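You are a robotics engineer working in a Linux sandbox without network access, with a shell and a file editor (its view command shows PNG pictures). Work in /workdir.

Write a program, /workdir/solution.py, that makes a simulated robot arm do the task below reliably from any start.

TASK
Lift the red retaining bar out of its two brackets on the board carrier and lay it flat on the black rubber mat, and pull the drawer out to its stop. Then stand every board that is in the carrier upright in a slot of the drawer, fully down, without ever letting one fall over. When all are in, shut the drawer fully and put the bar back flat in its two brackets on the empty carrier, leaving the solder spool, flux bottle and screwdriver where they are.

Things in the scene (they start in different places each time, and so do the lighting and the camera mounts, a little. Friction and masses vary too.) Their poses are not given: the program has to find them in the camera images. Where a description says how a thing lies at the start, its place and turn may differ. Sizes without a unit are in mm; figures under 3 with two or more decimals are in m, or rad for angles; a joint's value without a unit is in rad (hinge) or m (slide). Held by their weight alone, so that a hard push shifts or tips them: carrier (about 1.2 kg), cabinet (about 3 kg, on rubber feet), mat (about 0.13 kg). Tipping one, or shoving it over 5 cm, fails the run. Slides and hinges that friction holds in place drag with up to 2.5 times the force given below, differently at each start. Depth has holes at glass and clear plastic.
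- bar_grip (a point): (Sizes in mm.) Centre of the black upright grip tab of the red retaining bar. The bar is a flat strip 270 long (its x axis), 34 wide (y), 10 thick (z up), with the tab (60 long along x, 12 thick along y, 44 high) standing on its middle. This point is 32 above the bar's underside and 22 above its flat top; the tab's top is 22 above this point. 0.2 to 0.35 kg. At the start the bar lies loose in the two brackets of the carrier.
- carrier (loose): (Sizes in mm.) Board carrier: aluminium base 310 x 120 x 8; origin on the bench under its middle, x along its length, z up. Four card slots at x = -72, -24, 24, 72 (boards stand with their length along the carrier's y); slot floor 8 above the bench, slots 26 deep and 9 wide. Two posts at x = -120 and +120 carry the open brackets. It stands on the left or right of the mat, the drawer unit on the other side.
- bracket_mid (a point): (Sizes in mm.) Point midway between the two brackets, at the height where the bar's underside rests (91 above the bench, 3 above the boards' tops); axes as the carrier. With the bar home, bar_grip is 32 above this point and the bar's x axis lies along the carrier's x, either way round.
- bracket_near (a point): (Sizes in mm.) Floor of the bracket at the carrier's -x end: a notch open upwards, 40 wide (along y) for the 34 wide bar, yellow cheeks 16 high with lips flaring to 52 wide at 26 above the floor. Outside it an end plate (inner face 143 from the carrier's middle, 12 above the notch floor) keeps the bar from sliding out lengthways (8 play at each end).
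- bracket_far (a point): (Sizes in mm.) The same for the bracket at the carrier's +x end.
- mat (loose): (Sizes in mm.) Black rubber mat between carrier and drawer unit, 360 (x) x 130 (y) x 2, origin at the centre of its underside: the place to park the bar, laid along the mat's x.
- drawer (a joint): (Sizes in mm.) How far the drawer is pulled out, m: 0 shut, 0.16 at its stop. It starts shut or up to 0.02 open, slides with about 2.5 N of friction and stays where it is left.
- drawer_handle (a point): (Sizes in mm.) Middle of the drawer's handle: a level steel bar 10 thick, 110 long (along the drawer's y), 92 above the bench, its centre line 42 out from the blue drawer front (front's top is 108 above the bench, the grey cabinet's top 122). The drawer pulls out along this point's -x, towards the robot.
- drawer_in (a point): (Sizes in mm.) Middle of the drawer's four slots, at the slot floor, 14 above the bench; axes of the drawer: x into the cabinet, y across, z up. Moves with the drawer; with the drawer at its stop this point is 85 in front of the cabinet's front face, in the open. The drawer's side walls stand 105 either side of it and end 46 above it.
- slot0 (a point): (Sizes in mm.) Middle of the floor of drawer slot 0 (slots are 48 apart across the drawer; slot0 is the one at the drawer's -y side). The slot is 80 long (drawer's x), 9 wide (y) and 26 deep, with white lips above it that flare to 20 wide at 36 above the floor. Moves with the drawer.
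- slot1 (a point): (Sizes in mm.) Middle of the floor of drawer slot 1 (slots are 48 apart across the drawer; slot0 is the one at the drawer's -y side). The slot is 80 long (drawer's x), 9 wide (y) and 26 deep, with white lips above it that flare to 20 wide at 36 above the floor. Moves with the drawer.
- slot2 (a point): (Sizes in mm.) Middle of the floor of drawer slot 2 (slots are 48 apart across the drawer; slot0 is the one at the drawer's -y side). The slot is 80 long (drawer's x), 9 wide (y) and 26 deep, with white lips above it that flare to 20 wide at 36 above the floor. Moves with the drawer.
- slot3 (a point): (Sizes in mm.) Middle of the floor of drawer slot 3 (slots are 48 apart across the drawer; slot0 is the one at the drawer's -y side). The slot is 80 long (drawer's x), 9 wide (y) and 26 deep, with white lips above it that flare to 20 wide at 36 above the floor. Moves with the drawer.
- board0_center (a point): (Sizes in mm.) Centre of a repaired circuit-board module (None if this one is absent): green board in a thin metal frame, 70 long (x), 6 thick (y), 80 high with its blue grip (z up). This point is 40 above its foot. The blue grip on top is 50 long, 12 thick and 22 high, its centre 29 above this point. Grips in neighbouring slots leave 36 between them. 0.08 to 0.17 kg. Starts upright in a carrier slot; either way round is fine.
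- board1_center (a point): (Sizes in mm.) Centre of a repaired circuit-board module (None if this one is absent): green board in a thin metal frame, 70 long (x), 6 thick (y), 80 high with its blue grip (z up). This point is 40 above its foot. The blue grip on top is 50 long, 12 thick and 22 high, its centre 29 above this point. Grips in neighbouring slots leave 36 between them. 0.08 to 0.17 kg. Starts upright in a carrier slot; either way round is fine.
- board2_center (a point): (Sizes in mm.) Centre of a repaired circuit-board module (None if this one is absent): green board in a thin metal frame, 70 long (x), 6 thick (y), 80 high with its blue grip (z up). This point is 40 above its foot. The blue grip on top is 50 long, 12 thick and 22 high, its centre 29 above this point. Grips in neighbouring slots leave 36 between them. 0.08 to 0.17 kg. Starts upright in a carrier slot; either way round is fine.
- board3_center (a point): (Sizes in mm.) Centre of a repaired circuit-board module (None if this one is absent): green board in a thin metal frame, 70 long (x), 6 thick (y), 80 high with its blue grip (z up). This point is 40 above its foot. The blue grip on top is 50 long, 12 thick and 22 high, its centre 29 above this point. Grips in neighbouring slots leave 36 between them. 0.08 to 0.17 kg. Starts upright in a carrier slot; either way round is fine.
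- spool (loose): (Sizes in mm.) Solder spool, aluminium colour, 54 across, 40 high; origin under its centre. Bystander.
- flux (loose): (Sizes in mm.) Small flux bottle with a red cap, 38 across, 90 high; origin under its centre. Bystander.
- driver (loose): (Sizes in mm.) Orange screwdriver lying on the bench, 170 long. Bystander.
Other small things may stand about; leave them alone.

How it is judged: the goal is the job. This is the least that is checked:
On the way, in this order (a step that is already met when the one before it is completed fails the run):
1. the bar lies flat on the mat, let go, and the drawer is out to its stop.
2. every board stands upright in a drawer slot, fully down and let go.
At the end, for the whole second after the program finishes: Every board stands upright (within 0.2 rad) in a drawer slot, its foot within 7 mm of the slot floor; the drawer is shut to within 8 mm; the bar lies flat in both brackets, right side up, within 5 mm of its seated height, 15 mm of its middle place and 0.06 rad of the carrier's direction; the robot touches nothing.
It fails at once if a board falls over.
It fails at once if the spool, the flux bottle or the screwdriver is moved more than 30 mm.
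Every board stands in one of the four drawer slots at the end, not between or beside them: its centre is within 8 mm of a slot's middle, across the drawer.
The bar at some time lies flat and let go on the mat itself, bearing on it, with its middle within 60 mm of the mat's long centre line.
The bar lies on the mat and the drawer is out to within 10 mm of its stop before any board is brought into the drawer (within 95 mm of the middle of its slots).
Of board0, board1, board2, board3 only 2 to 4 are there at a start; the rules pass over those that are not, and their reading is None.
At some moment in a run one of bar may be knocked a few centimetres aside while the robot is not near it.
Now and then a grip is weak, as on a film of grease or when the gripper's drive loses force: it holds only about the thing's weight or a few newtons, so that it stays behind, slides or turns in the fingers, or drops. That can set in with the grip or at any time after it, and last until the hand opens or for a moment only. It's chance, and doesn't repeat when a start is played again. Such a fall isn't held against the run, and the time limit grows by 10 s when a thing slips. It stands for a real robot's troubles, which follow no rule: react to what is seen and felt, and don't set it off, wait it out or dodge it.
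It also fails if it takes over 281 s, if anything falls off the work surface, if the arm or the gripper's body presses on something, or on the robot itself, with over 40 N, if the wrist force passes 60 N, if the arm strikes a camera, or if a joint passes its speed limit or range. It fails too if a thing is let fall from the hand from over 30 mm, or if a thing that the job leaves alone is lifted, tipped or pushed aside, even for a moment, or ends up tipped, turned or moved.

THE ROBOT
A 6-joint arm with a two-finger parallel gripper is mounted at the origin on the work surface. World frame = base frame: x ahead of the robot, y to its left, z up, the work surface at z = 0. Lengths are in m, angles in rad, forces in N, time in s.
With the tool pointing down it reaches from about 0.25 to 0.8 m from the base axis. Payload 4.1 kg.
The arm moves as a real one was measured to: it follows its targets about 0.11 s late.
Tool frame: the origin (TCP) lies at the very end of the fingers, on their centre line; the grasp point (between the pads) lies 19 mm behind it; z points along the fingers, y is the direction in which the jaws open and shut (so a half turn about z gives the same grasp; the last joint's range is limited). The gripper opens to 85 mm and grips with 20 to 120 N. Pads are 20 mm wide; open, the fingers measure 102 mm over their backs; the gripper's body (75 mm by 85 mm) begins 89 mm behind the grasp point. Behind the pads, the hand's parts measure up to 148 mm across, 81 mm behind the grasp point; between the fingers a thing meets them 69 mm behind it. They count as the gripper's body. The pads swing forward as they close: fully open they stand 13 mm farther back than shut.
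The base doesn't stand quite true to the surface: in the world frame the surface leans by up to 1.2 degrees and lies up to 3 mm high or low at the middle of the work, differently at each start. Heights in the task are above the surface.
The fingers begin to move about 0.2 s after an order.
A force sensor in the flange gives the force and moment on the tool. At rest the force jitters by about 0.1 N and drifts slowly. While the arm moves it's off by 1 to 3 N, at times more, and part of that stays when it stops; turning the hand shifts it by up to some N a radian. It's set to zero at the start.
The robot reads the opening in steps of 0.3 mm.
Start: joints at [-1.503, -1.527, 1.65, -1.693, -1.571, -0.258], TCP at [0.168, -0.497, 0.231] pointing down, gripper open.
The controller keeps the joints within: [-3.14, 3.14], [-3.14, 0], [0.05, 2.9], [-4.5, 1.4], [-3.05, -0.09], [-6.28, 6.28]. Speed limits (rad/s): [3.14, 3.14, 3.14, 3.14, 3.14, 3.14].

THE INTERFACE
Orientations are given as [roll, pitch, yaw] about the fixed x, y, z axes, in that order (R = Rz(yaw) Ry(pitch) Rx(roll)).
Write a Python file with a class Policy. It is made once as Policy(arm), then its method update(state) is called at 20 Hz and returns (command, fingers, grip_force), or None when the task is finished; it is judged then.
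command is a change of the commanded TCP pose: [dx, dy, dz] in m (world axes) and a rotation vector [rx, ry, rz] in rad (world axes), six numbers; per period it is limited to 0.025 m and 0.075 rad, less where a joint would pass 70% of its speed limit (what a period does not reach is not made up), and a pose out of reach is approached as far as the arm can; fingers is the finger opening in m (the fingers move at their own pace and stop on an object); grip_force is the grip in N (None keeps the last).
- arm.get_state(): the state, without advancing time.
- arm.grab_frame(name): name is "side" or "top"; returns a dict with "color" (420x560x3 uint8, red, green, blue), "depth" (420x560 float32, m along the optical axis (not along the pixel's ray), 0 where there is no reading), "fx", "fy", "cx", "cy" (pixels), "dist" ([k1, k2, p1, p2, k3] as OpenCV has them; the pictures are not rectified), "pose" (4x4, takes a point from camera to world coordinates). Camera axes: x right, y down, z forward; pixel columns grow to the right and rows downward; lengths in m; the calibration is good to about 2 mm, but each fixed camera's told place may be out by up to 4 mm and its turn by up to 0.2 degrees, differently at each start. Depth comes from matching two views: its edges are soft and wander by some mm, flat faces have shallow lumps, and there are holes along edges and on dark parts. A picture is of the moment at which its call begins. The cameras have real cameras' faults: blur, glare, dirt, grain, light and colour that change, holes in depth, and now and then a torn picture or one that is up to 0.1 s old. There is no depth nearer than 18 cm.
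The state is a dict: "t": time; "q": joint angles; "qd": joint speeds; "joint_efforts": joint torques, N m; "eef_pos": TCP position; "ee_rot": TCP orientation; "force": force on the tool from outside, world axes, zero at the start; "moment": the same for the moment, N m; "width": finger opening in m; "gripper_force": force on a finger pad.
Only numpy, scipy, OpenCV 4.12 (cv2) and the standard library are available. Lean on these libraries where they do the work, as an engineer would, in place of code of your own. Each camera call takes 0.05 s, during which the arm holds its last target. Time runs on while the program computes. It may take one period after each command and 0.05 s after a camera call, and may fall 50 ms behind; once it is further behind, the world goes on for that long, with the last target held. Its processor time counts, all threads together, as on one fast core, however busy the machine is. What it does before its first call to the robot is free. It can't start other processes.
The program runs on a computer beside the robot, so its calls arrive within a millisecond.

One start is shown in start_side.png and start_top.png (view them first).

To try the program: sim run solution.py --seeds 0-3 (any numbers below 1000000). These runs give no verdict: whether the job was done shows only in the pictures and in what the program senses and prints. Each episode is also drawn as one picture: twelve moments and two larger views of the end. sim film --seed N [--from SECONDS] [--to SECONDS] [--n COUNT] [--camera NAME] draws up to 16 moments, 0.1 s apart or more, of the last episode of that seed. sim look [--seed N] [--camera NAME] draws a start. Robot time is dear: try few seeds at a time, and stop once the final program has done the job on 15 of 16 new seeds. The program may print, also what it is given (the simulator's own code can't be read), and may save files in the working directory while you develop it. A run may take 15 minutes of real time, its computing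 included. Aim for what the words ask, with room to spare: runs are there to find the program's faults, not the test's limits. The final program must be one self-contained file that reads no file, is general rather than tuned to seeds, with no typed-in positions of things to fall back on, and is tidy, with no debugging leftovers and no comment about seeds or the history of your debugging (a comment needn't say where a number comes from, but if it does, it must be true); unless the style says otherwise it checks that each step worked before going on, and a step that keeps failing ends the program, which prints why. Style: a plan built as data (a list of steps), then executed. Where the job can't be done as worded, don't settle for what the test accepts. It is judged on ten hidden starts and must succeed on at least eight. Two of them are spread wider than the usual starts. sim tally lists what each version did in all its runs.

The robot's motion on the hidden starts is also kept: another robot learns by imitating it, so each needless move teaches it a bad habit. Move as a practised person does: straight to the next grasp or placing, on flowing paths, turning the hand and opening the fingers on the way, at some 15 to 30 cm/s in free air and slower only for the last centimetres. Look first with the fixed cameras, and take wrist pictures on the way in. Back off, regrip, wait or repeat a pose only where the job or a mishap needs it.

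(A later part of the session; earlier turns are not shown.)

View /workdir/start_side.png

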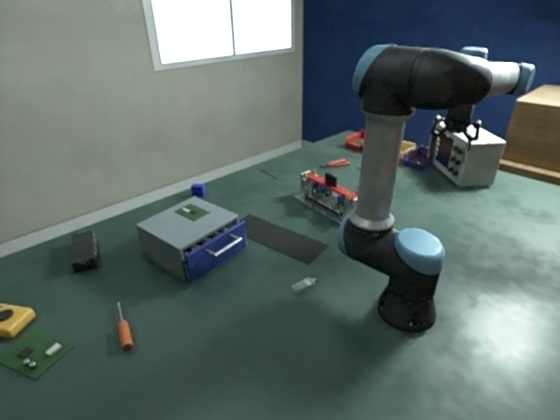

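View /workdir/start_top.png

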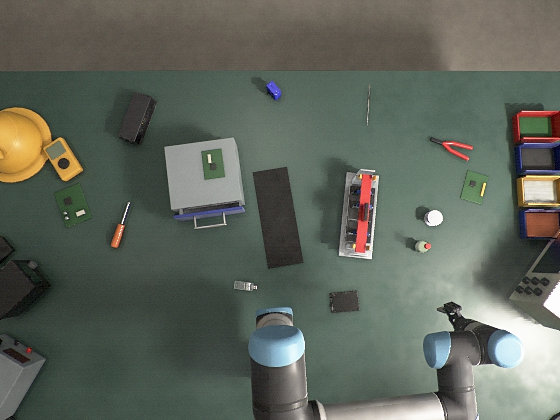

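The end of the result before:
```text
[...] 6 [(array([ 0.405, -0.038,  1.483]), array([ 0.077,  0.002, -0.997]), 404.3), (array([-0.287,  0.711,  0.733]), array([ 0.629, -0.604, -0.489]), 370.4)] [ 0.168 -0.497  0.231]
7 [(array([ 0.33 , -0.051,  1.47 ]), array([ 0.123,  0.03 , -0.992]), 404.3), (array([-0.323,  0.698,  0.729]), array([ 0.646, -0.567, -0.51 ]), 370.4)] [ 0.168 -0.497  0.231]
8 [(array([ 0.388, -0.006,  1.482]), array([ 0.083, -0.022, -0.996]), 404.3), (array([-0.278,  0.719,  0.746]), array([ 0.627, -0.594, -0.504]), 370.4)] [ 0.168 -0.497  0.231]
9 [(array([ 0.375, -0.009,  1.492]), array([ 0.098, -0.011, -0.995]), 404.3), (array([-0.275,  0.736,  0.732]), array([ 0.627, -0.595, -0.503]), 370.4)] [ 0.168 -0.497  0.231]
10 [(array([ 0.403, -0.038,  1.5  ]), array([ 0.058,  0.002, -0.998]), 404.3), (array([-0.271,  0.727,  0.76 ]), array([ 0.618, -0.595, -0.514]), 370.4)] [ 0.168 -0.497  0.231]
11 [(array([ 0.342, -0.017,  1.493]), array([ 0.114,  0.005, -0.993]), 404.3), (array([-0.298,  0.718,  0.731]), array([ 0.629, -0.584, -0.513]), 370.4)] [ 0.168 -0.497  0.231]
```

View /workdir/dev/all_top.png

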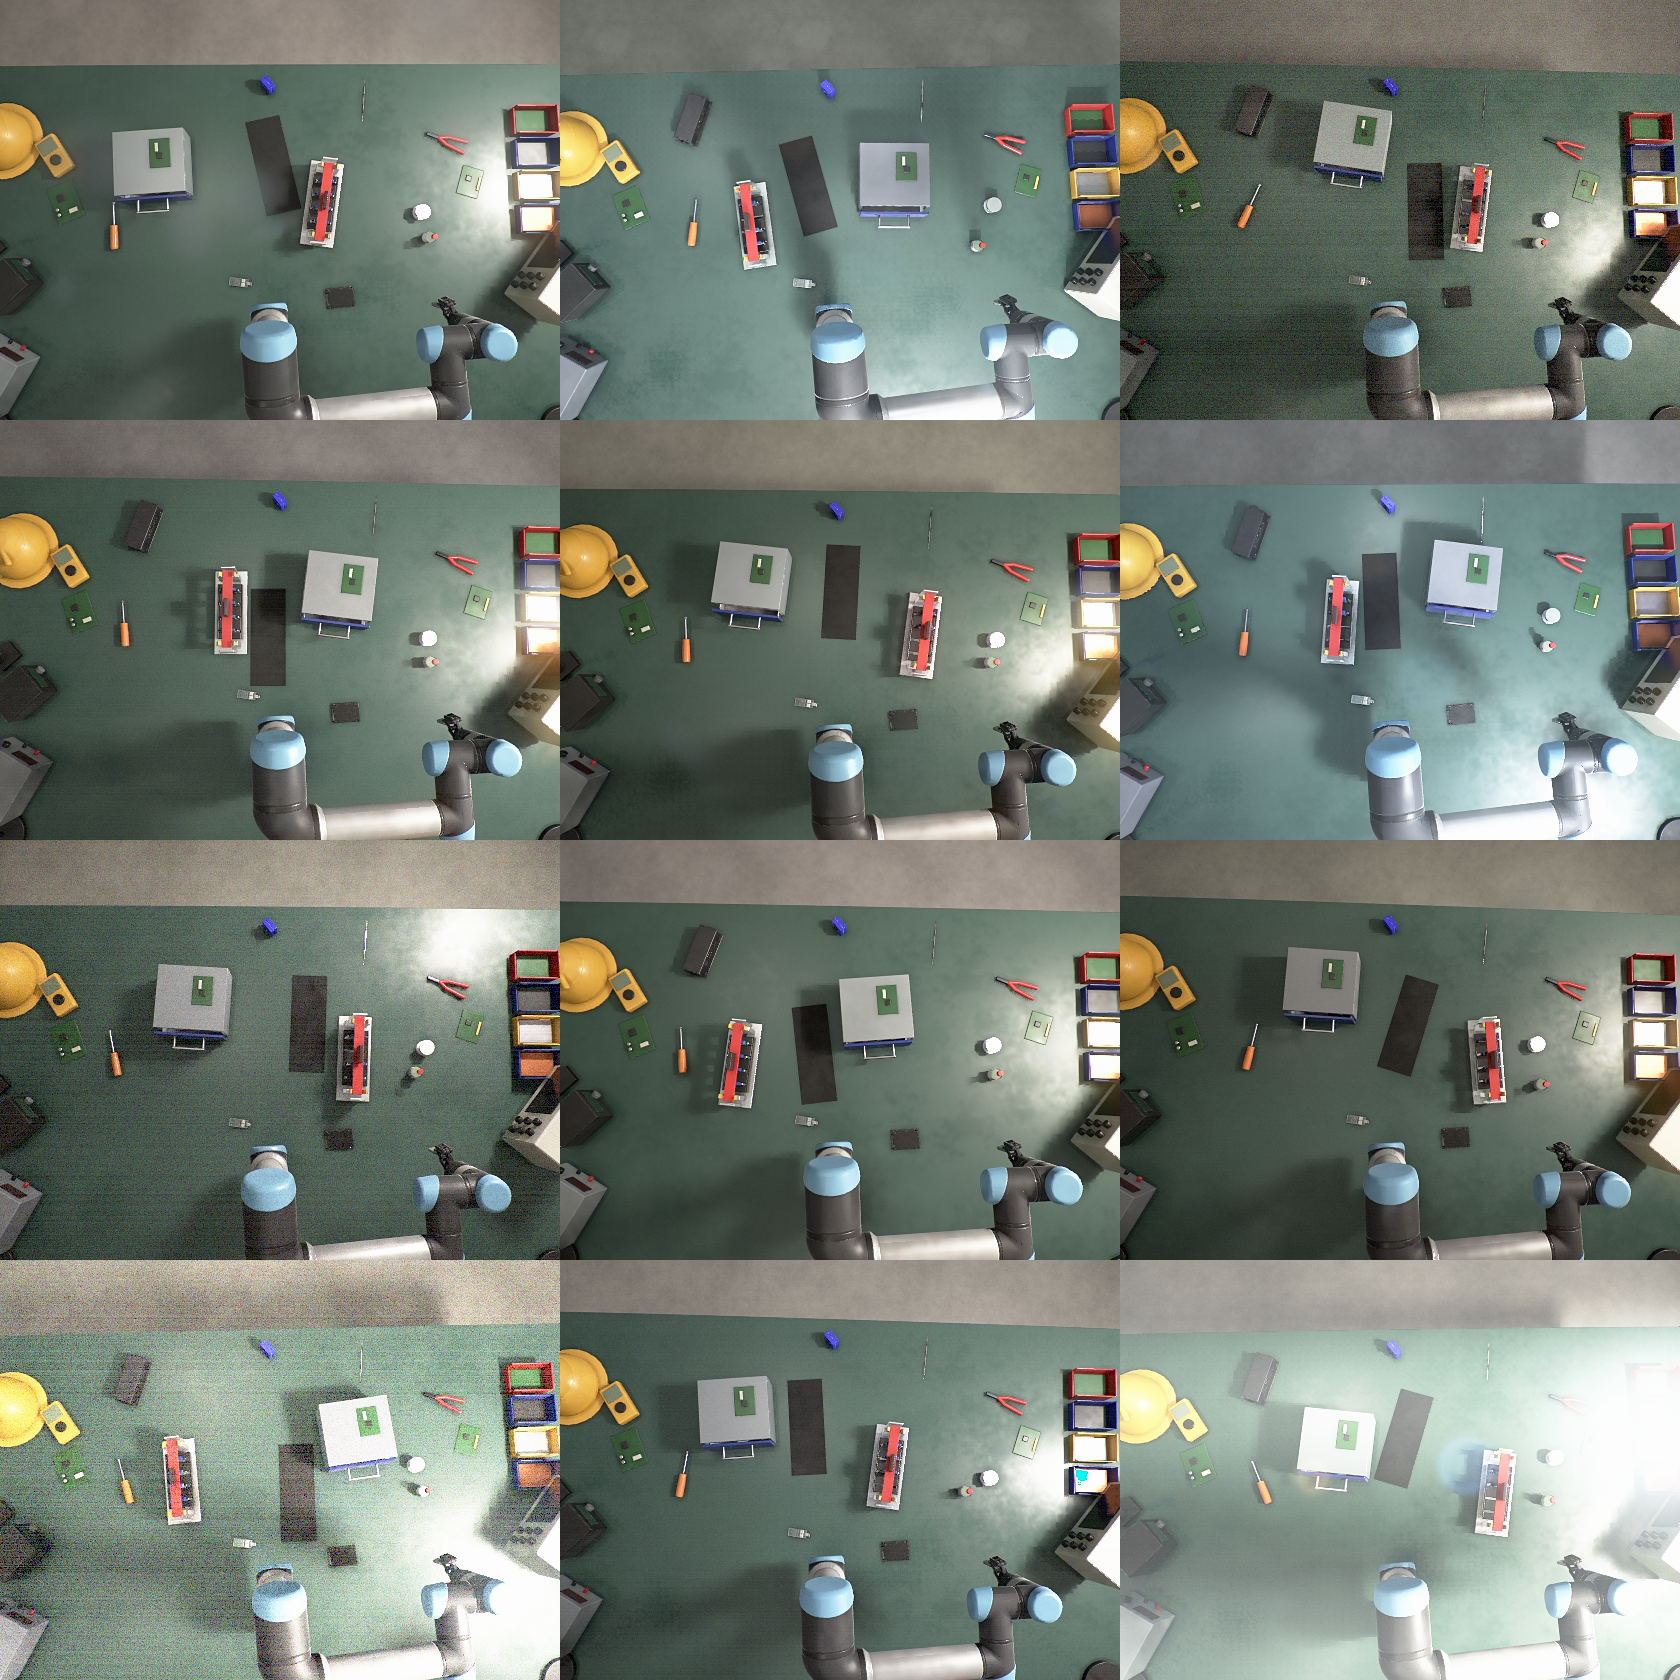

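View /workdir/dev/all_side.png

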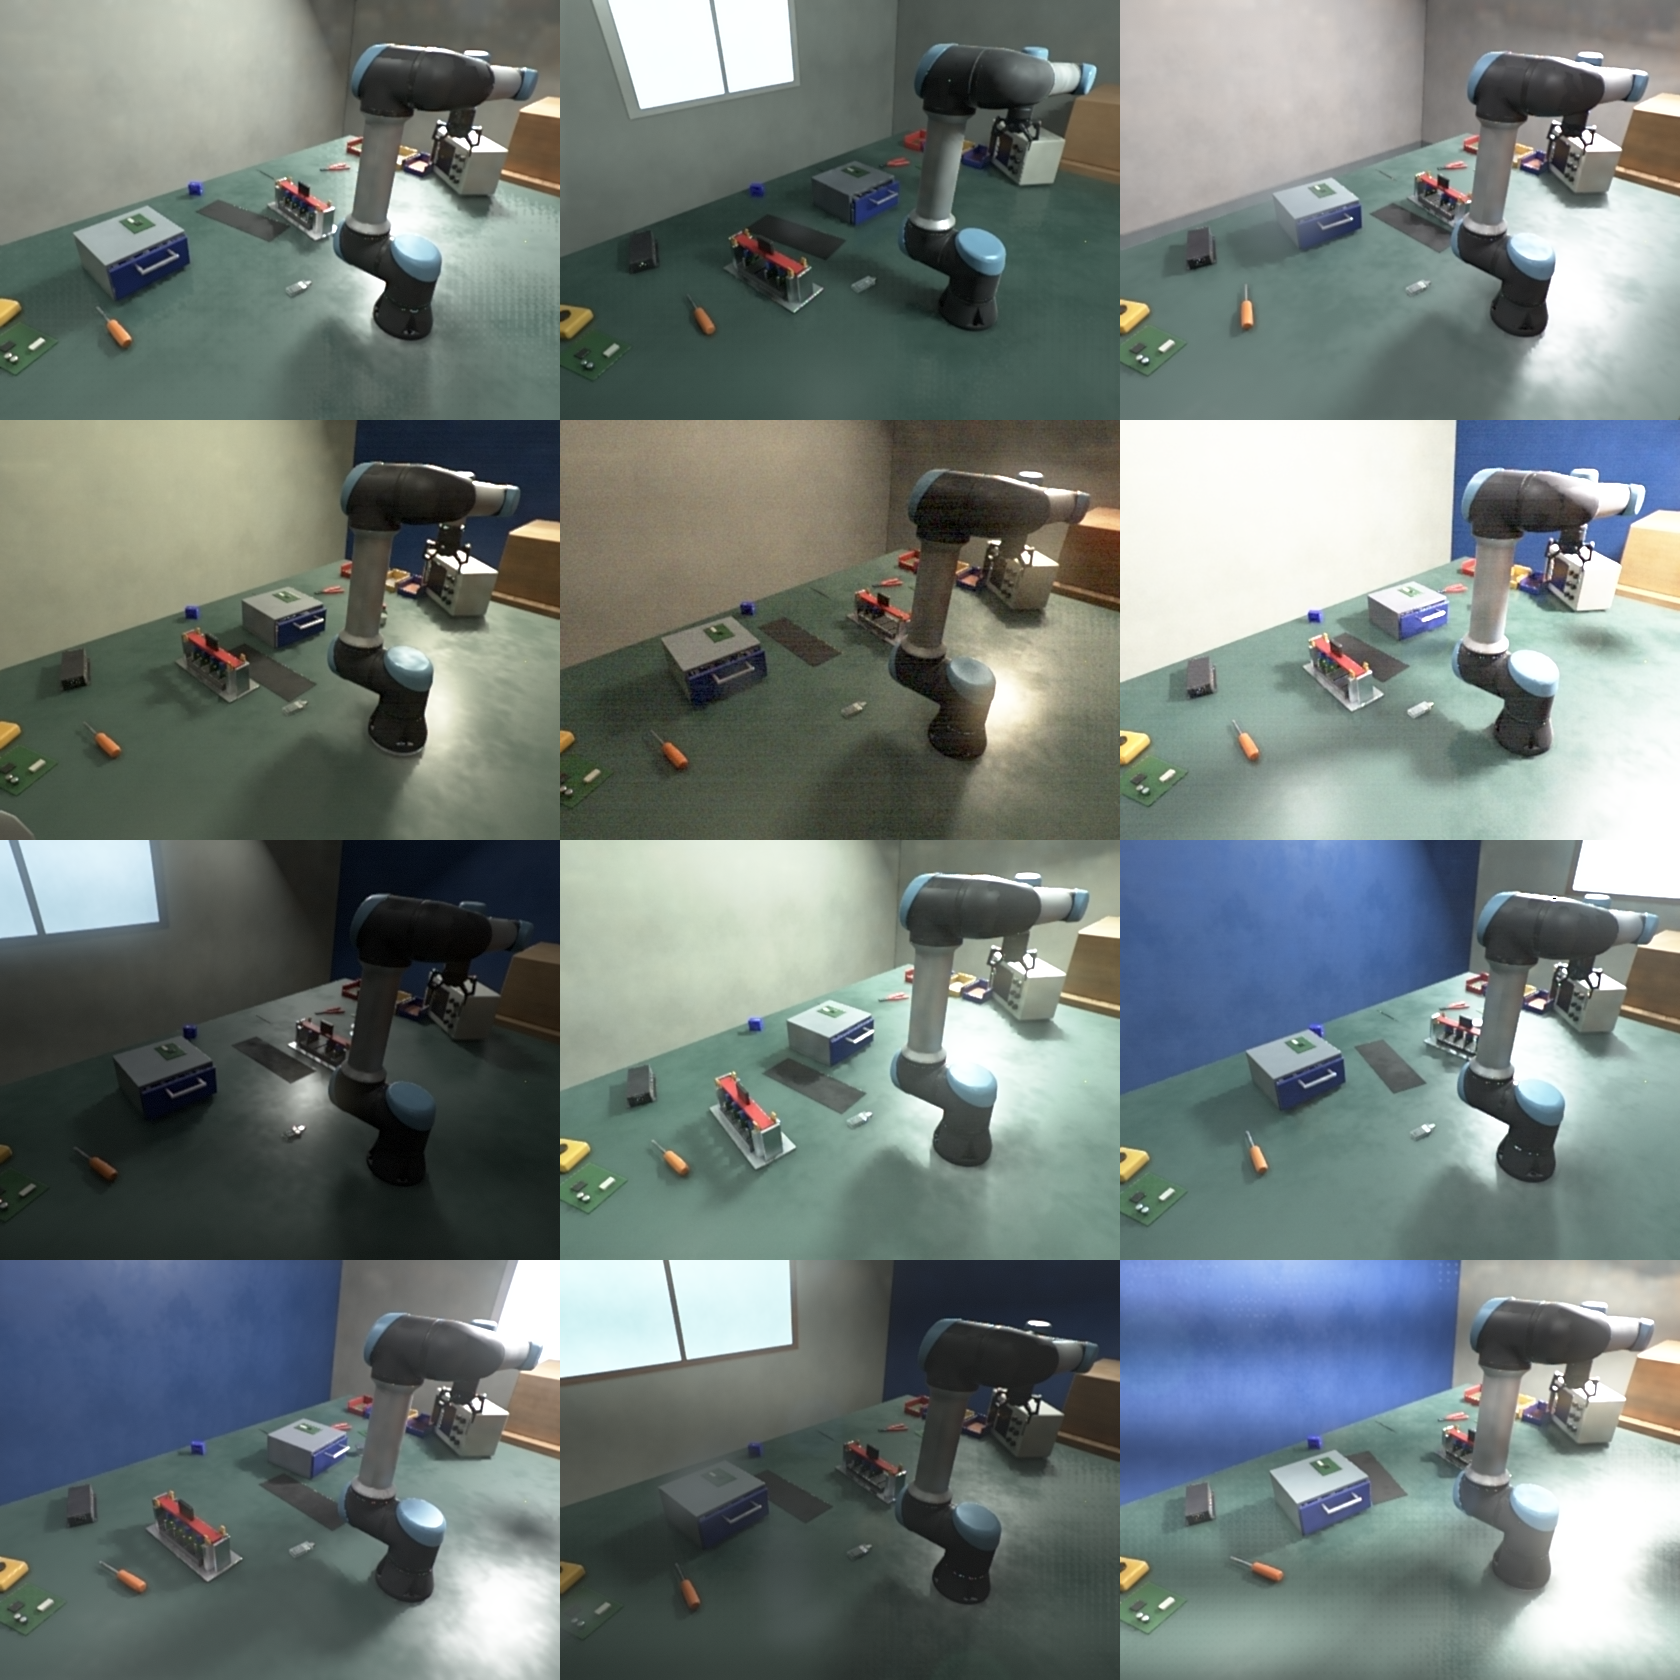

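```bash
cd /workdir; cat > dev/common.py <<'E'
import pickle,numpy as np,cv2
def load(i): return pickle.load(open(f'/workdir/data/s{i}.pkl','rb'))
def cloud(f,depth=None):
    K=np.array([[f['fx'],0,f['cx']],[0,f['fy'],f['cy']],[0,0,1]])
    u,v=np.meshgrid(np.arange(560.),np.arange(420.))
    r=cv2.undistortPoints(np.stack([u,v],-1).reshape(-1,1,2),K,f['dist']).reshape(420,560,2)
    d=f['depth'] if depth is None else depth
    P=np.dstack([r*d[...,None],d])@f['pose'][:3,:3].T+f['pose'][:3,3]
    P[d<=0]=np.nan
    return P
def hmap(z,lo=-.02,hi=.15):
    im=cv2.applyColorMap(np.clip((np.nan_to_num(z)-lo)/(hi-lo)*255,0,255).astype('u1'),cv2.COLORMAP_TURBO); im[np.isnan(z)]=0
    return im
E
cat > dev/v2.py <<'E'
from common import *
rows=[]
for i in (0,1,9,11):
    st,fr=load(i); f=fr['top'][0]
    z=cloud(f)[...,2]
    sl=np.s_[100:290,100:410]
    rows.append(np.hstack([cv2.resize(a[sl],None,fx=3,fy=3,interpolation=cv2.INTER_NEAREST) for a in (f['color'][:,:,::-1],hmap(z))]))
cv2.imwrite('dev/o.png',np.vstack(rows[:2]));cv2.imwrite('dev/o2.png',np.vstack(rows[2:]))
E
python3 dev/v2.py
```

View /workdir/dev/o.png

View /workdir/dev/o2.png

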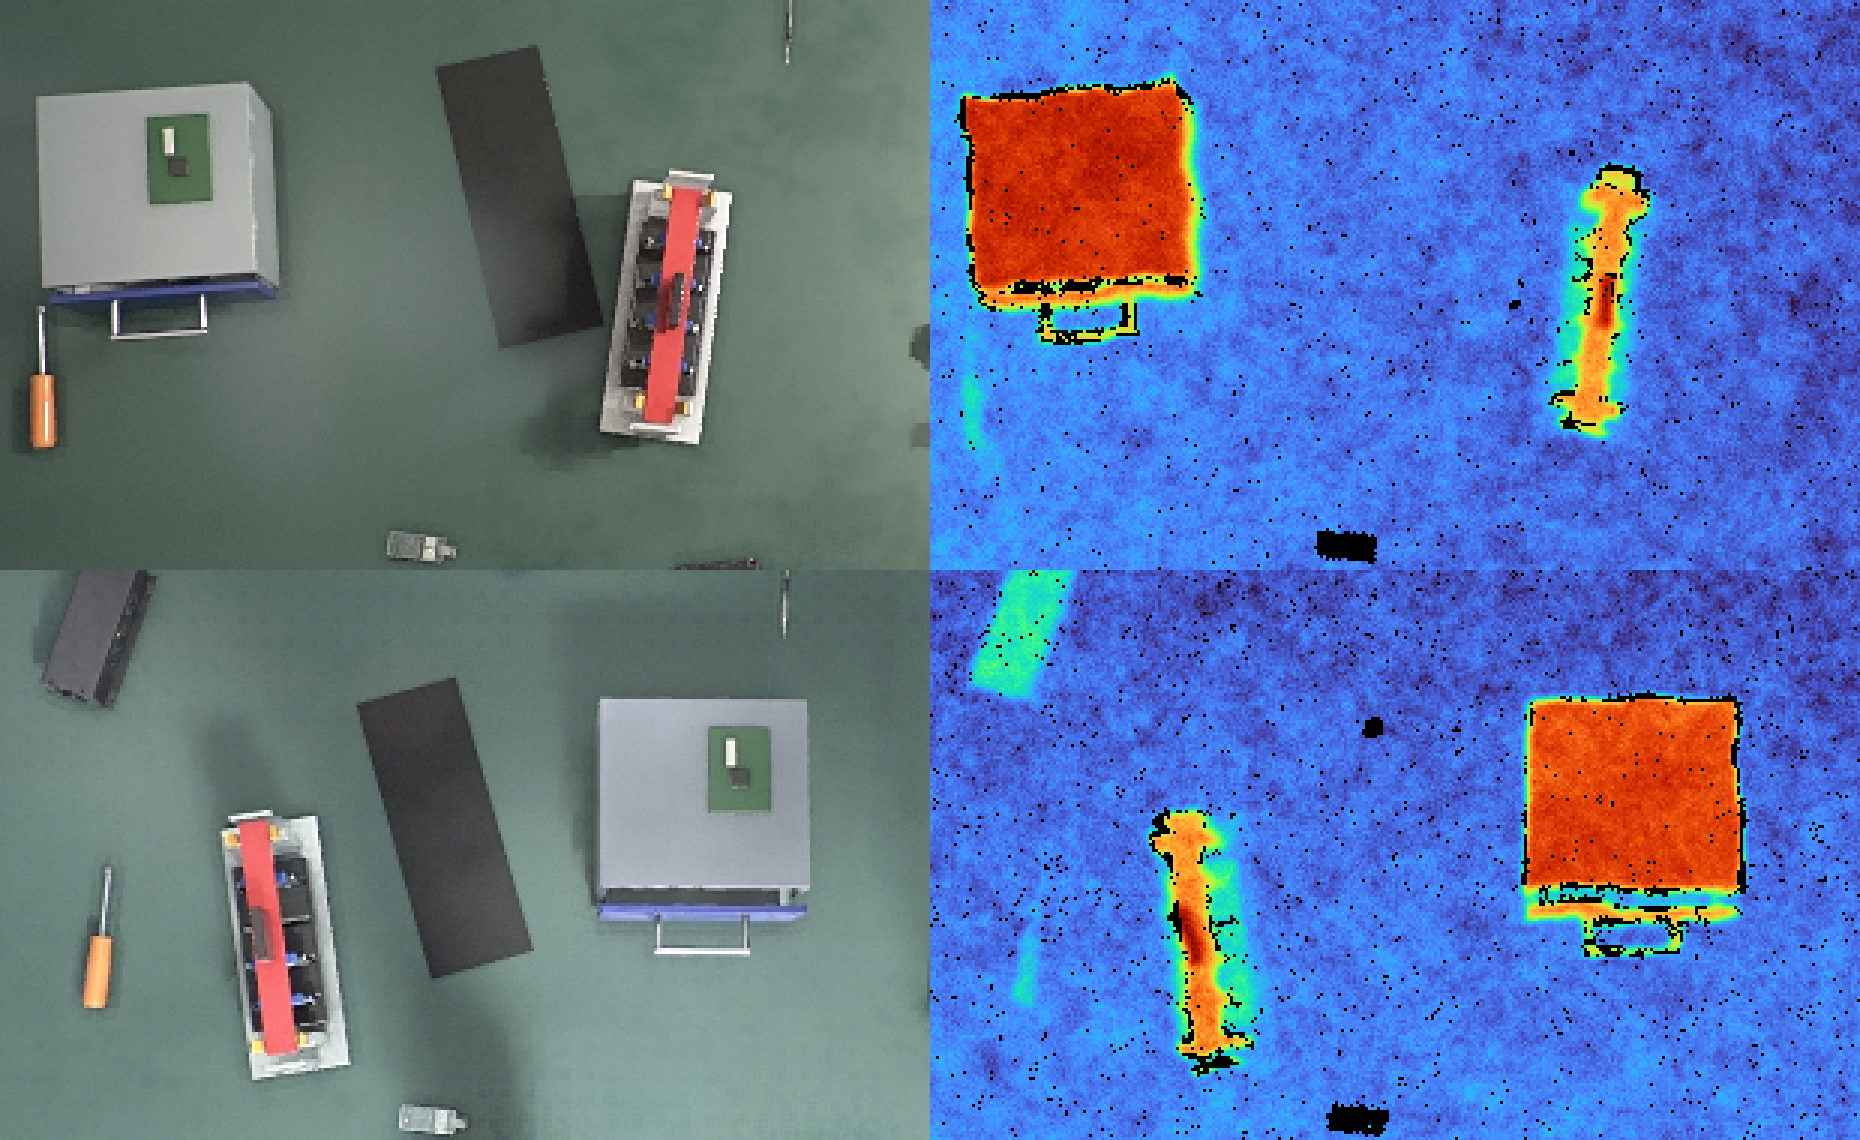

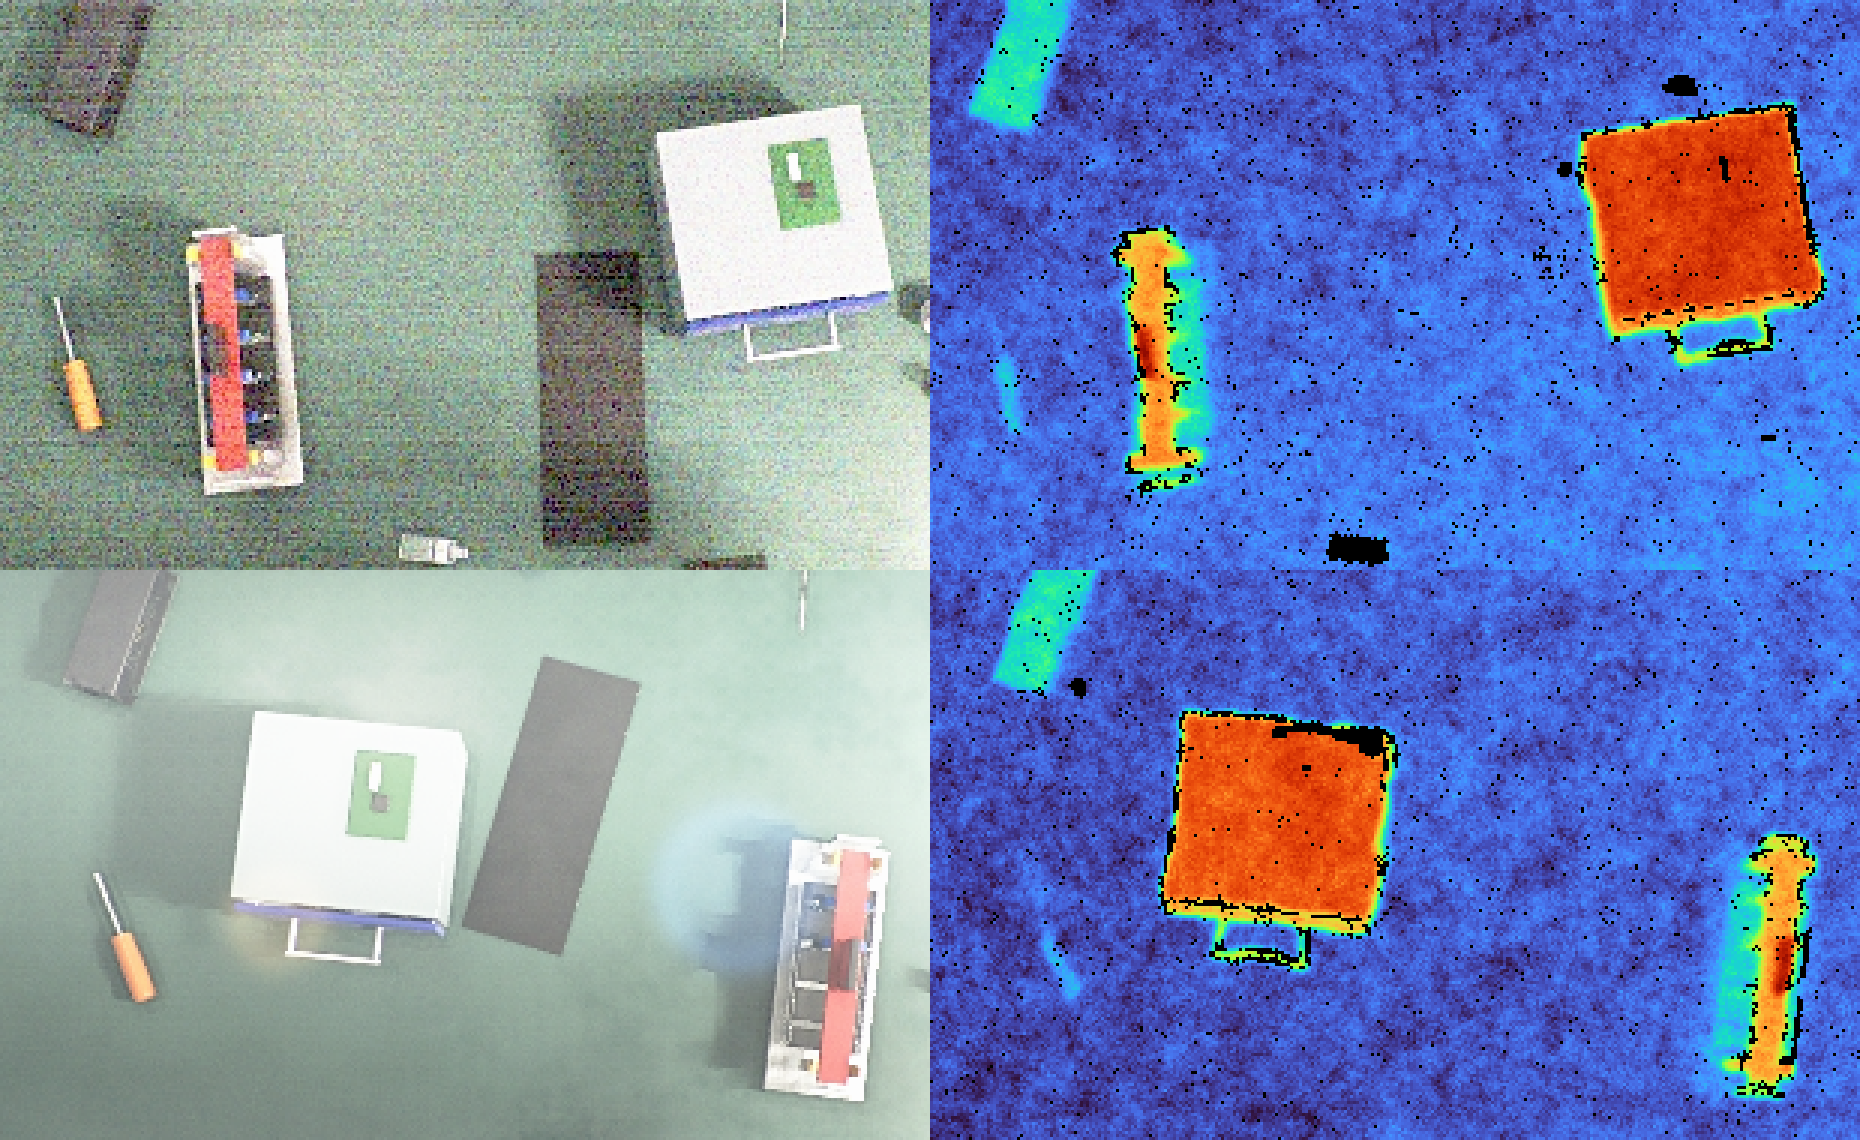

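```bash
cd /workdir; cat >> dev/common.py <<'E'
def plane(P):
    Q=P[::3,::3].reshape(-1,3); Q=Q[np.isfinite(Q[:,0])]
    Q=Q[(Q[:,0]>.1)&(Q[:,0]<.85)&(abs(Q[:,1])<.6)&(abs(Q[:,2])<.04)]
    A=np.c_[Q[:,:2]-[.5,0],np.ones(len(Q))]; k=np.ones(len(Q),bool)
    for t in(.02,.012,.008,.008):
        c=np.linalg.lstsq(A[k],Q[k,2],rcond=None)[0]; r=Q[:,2]-A@c; k=abs(r)<t
    return c,r[k].std()
def proj(f,P):
    T=np.linalg.inv(f['pose']); K=np.array([[f['fx'],0,f['cx']],[0,f['fy'],f['cy']],[0,0,1]])
    return cv2.projectPoints(P.reshape(-1,3),cv2.Rodrigues(T[:3,:3])[0],T[:3,3],K,f['dist'])[0].reshape(P.shape[:-1]+(2,)).astype('f4')
E
cat > dev/v3.py <<'E'
from common import *
for i in range(12):
    st,fr=load(i)
    o=[]
    for c in fr:
        for f in fr[c][:2]:
            p,s=plane(cloud(f)); o.append('%s %s %.1f'%(c,(p*1000).round(1),s*1000))
    cs=np.array([f['color'] for f in fr['top']],float)[:,100:280,100:420]
    ds=np.array([f['depth'] for f in fr['top']],float)[:,100:280,100:420]
    print(i,' | '.join(o), cs.mean((1,2,3)).round(1), np.diff(cs,axis=0).std((1,2,3)).round(1), np.median(abs(ds[0]-ds[1]))*1000)
rows=[]
for i in (0,1,7,9):
    st,fr=load(i)
    for c in fr:
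        im=np.mean([f['color'][:,:,::-1] for f in fr[c]],0).astype('u1')
        if c=='side': rows.append(cv2.resize(im[150:330,70:370],None,fx=3,fy=3,interpolation=cv2.INTER_CUBIC))
cv2.imwrite('dev/o.png',np.vstack([np.hstack(rows[:2]),np.hstack(rows[2:])]))
E
python3 dev/v3.py
```

View /workdir/dev/o.png

```text
0 top [-0.8 12.5  3.6] 3.8 | top [ 0.3 12.5  3.7] 3.8 | side [-3.6 12.3 -4.7] 2.3 | side [-3.1 12.3 -4.6] 2.3 [104.5 102.7 102.4 102.7] [1.7 1.7 1.7] 4.4103264808654785
1 top [-17.    2.6   4.3] 3.9 | top [-17.3   2.7   4.5] 3.9 | side [-16.8  -1.6  -2.7] 2.4 | side [-16.9  -2.1  -2.6] 2.4 [120.2 120.1 120.9 120.2] [1.9 1.9 1.9] 4.62108850479126
2 top [ 6.6 13.5 -2.8] 3.8 | top [ 5.6 13.3 -2.8] 3.8 | side [ 7.2 13.8  1.7] 2.4 | side [ 7.3 14.   1.5] 2.3 [92.2 93.9 92.4 94.3] [12.6 12.9 12.6] 4.589438438415527
3 top [20.7  3.7 -4.9] 3.8 | top [20.3  3.6 -5. ] 3.9 | side [21.2  1.4 -2.2] 2.4 | side [20.8  2.5 -2.7] 2.3 [101.2 100.9 101.4 101.2] [3.8 3.9 3.8] 4.662811756134033
4 top [-13.6  -3.7   0.3] 3.9 | top [-13.9  -3.5   0.3] 3.9 | side [-12.1  -1.9   1.4] 2.3 | side [-11.8  -2.1   1.5] 2.2 [96.6 95.2 94.5 96.5] [6.1 6.9 4.4] 4.5844316482543945
5 top [ 0.4 17.8 -0.9] 3.8 | top [ 0.3 18.3 -0.8] 3.9 | side [ 0.6 18.9  1. ] 2.3 | side [ 0.9 18.3  1.2] 2.3 [125.3 125.3 125.3 126.1] [1.6 1.7 1.6] 4.499971866607666
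6 top [-14.1  -0.2   2.6] 3.9 | top [-13.3   0.7   2.8] 3.8 | side [-11.1   2.1   7.2] 2.2 | side [-11.    2.6   7.1] 2.3 [99.3 94.3 98.9 96.4] [13.5 13.6 12.8] 4.4574737548828125
7 top [10.3 15.7  2.1] 3.9 | top [10.7 15.9  2.2] 3.9 | side [ 9.9 15.7  3.7] 2.4 | side [ 9.9 15.8  3.6] 2.4 [ 99.4  99.8 101.7  99.5] [1.9 2.2 2.1] 4.438817501068115
8 top [-8.3 -1.2  0.2] 3.9 | top [-8.2 -1.5  0.2] 3.8 | side [-8.7 -3.7  0.9] 2.3 | side [-7.9 -3.6  1. ] 2.3 [82.1 87.2 82.8 82.9] [6.4 9.8 8.4] 4.492759704589844
9 top [-13.5  -7.5   3.7] 3.8 | top [-14.4  -7.3   3.5] 3.8 | side [-15.   -4.8  -6.3] 2.4 | side [-15.   -5.2  -6.2] 2.4 [157.7 157.6 158.4 158.4] [23.5 23.4 23.4] 4.636704921722412
10 top [-13.6  10.3   1.1] 3.9 | top [-13.5   9.7   1.3] 3.9 | side [-14.5   9.8   2.2] 2.4 | side [-15.1   9.8   2. ] 2.3 [107.4 107.4 108.1 108.9] [3.6 3.6 3.7] 4.517197608947754
11 top [ 6.  -7.3 -2.5] 3.8 | top [ 5.9 -7.  -2.5] 3.9 | side [ 7.4 -5.4 -2.1] 2.4 | side [ 7.1 -5.7 -2.2] 2.3 [183.9 168.8 190.8 176.7] [25.  26.9 25.4] 4.593849182128906
```

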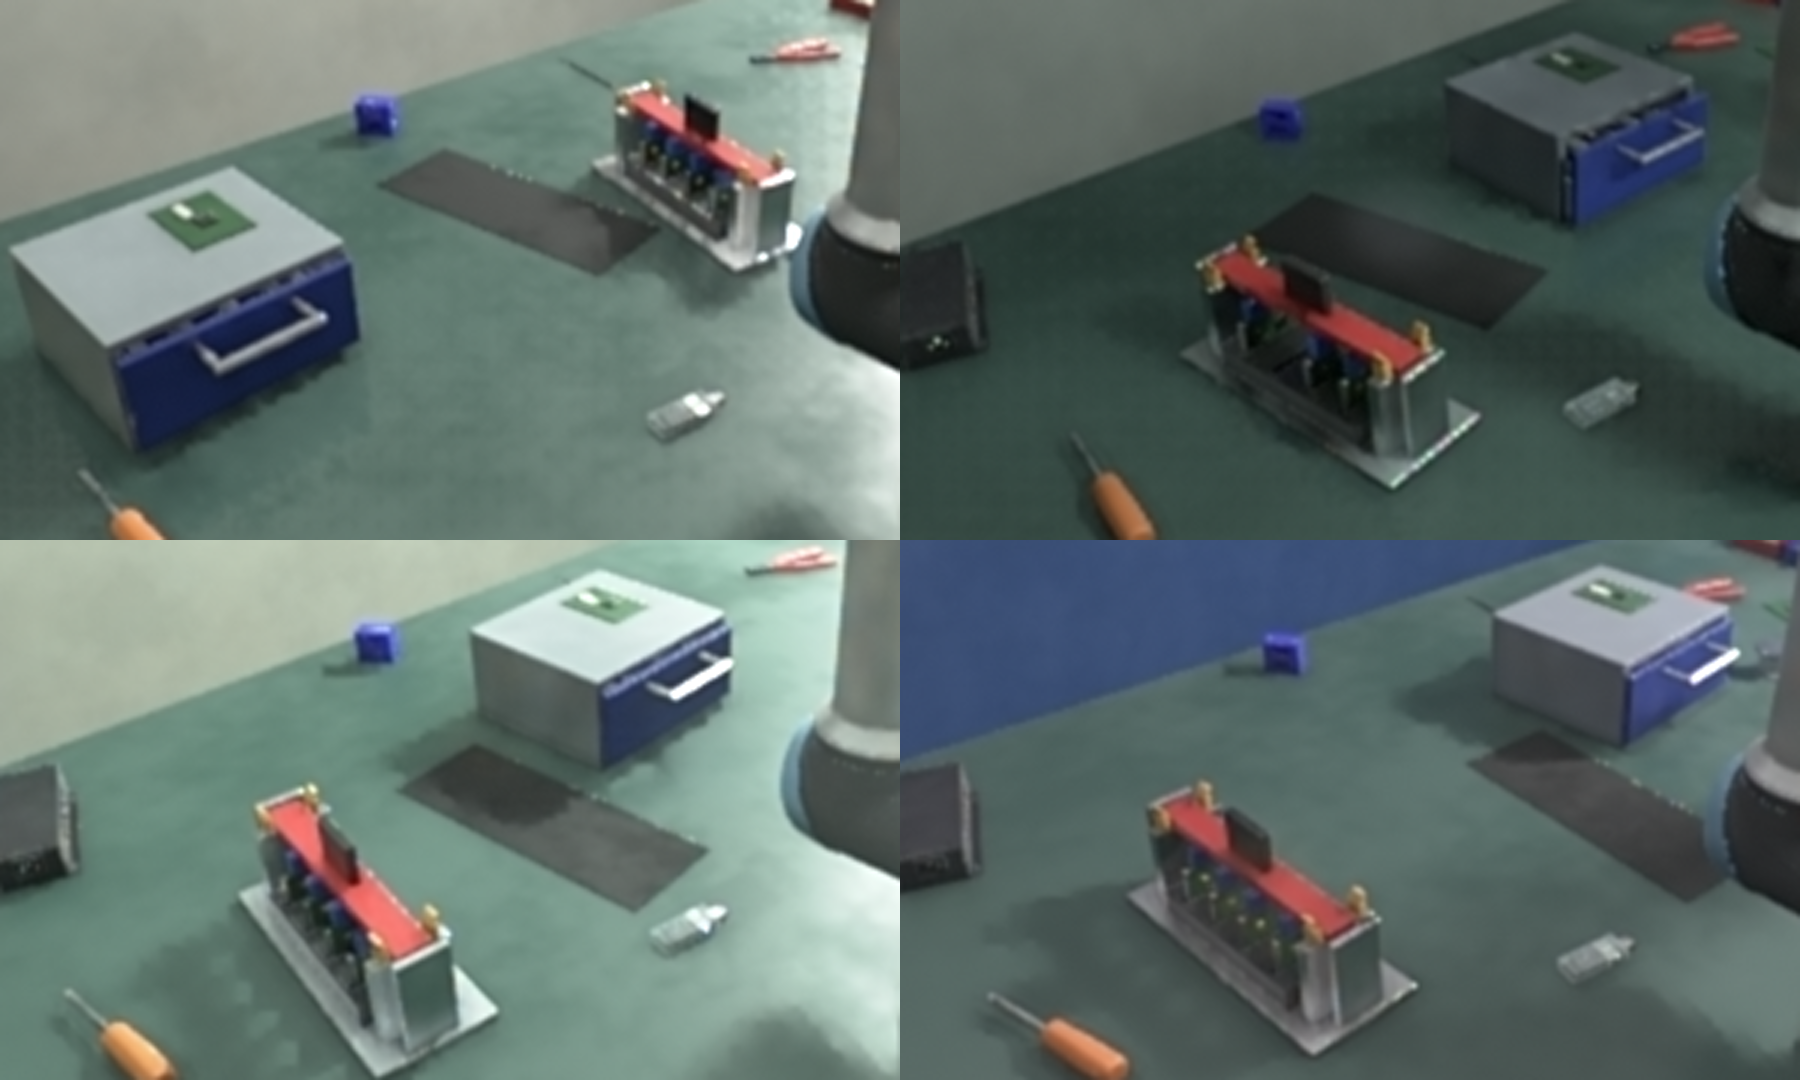

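```bash
cd /workdir; cat > dev/v4.py <<'E'
from common import *
def ortho(f,img,pl,c,yaw,h,sx,sy,res=.0005):
    a,b=np.meshgrid(np.arange(sx,-sx,-res),np.arange(sy,-sy,-res),indexing='ij')
    x=c[0]+a*np.cos(yaw)-b*np.sin(yaw); y=c[1]+a*np.sin(yaw)+b*np.cos(yaw)
    n=np.array([-pl[0],-pl[1],1])
    P=np.dstack([x,y,pl[0]*(x-.5)+pl[1]*y+pl[2]])+h*n
    uv=proj(f,P)
    o=cv2.remap(img,uv,None,cv2.INTER_CUBIC)
    for k in np.arange(-.2,.201,.02):
        r=int((sx-k)/res); cc=int((sy-k)/res)
        cv2.line(o,(0,r),(8,r),(0,255,255)); cv2.putText(o,'%d'%round(k*1000),(10,r+4),0,.35,(0,255,255))
        cv2.line(o,(cc,0),(cc,8),(0,255,255)); cv2.putText(o,'%d'%round(k*1000),(cc-10,20),0,.35,(0,255,255))
    return o
rows=[]
for i in (1,3,7):
    st,fr=load(i); f=fr['top'][0]
    img=np.mean([g['color'][:,:,::-1] for g in fr['top']],0).astype('u1')
    P=cloud(f); pl,_=plane(P); z=P[...,2]-(pl[0]*(P[...,0]-.5)+pl[1]*P[...,1]+pl[2])
    ws=(P[...,0]>.25)&(abs(P[...,1])<.55)
    m=cv2.morphologyEx(cv2.morphologyEx((ws&(abs(z-.122)<.012)).astype('u1'),cv2.MORPH_CLOSE,np.ones((3,3))),cv2.MORPH_OPEN,np.ones((9,9)))
    Q=P[(m>0)&np.isfinite(z)][:,:2]; r=cv2.minAreaRect(Q.astype('f4')); yaw=(np.radians(r[2])+np.pi/4)%(np.pi/2)-np.pi/4
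    print(r, np.median(z[(m>0)&np.isfinite(z)]))
    a=ortho(f,img,pl,r[0],yaw,.122,.2,.14)
    red=ws&(img[...,2].astype(int)-img[...,1]>60)&(z>.08)&(z<.115)&(P[...,1]*r[0][1]<0)&(abs(P[...,1])<.42)
    r=cv2.minAreaRect(P[red][:,:2].astype('f4')); yaw=(np.radians(r[2])+np.pi/4)%(np.pi/2)-np.pi/4;print(r)
    b=ortho(f,img,pl,r[0],yaw,.1,.2,.1)
    rows.append(np.hstack([a,b]))
cv2.imwrite('dev/o.png',np.vstack([np.hstack(rows[:2]),np.hstack([rows[2],rows[2]*0])]))
E
python3 dev/v4.py
```

View /workdir/dev/o.png

```text
((0.6302477121353149, -0.19777457416057587), (0.23420004546642303, 0.21319396793842316), 88.39051818847656) 0.12127013200941511
((0.47641950845718384, 0.30566567182540894), (0.269227534532547, 0.04145735874772072), 7.0727434158325195)
((0.647140622138977, -0.1976456344127655), (0.23971037566661835, 0.213315948843956), 84.0311279296875) 0.12230850932182069
((0.5645933151245117, 0.1913018673658371), (0.269649863243103, 0.03877488523721695), 1.6116026639938354)
((0.652998685836792, -0.11816631257534027), (0.2138514220714569, 0.23991191387176514), 5.054502010345459) 0.12218137064631257
((0.4578353762626648, 0.36935850977897644), (0.053769614547491074, 0.26903030276298523), 85.8506851196289)
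```

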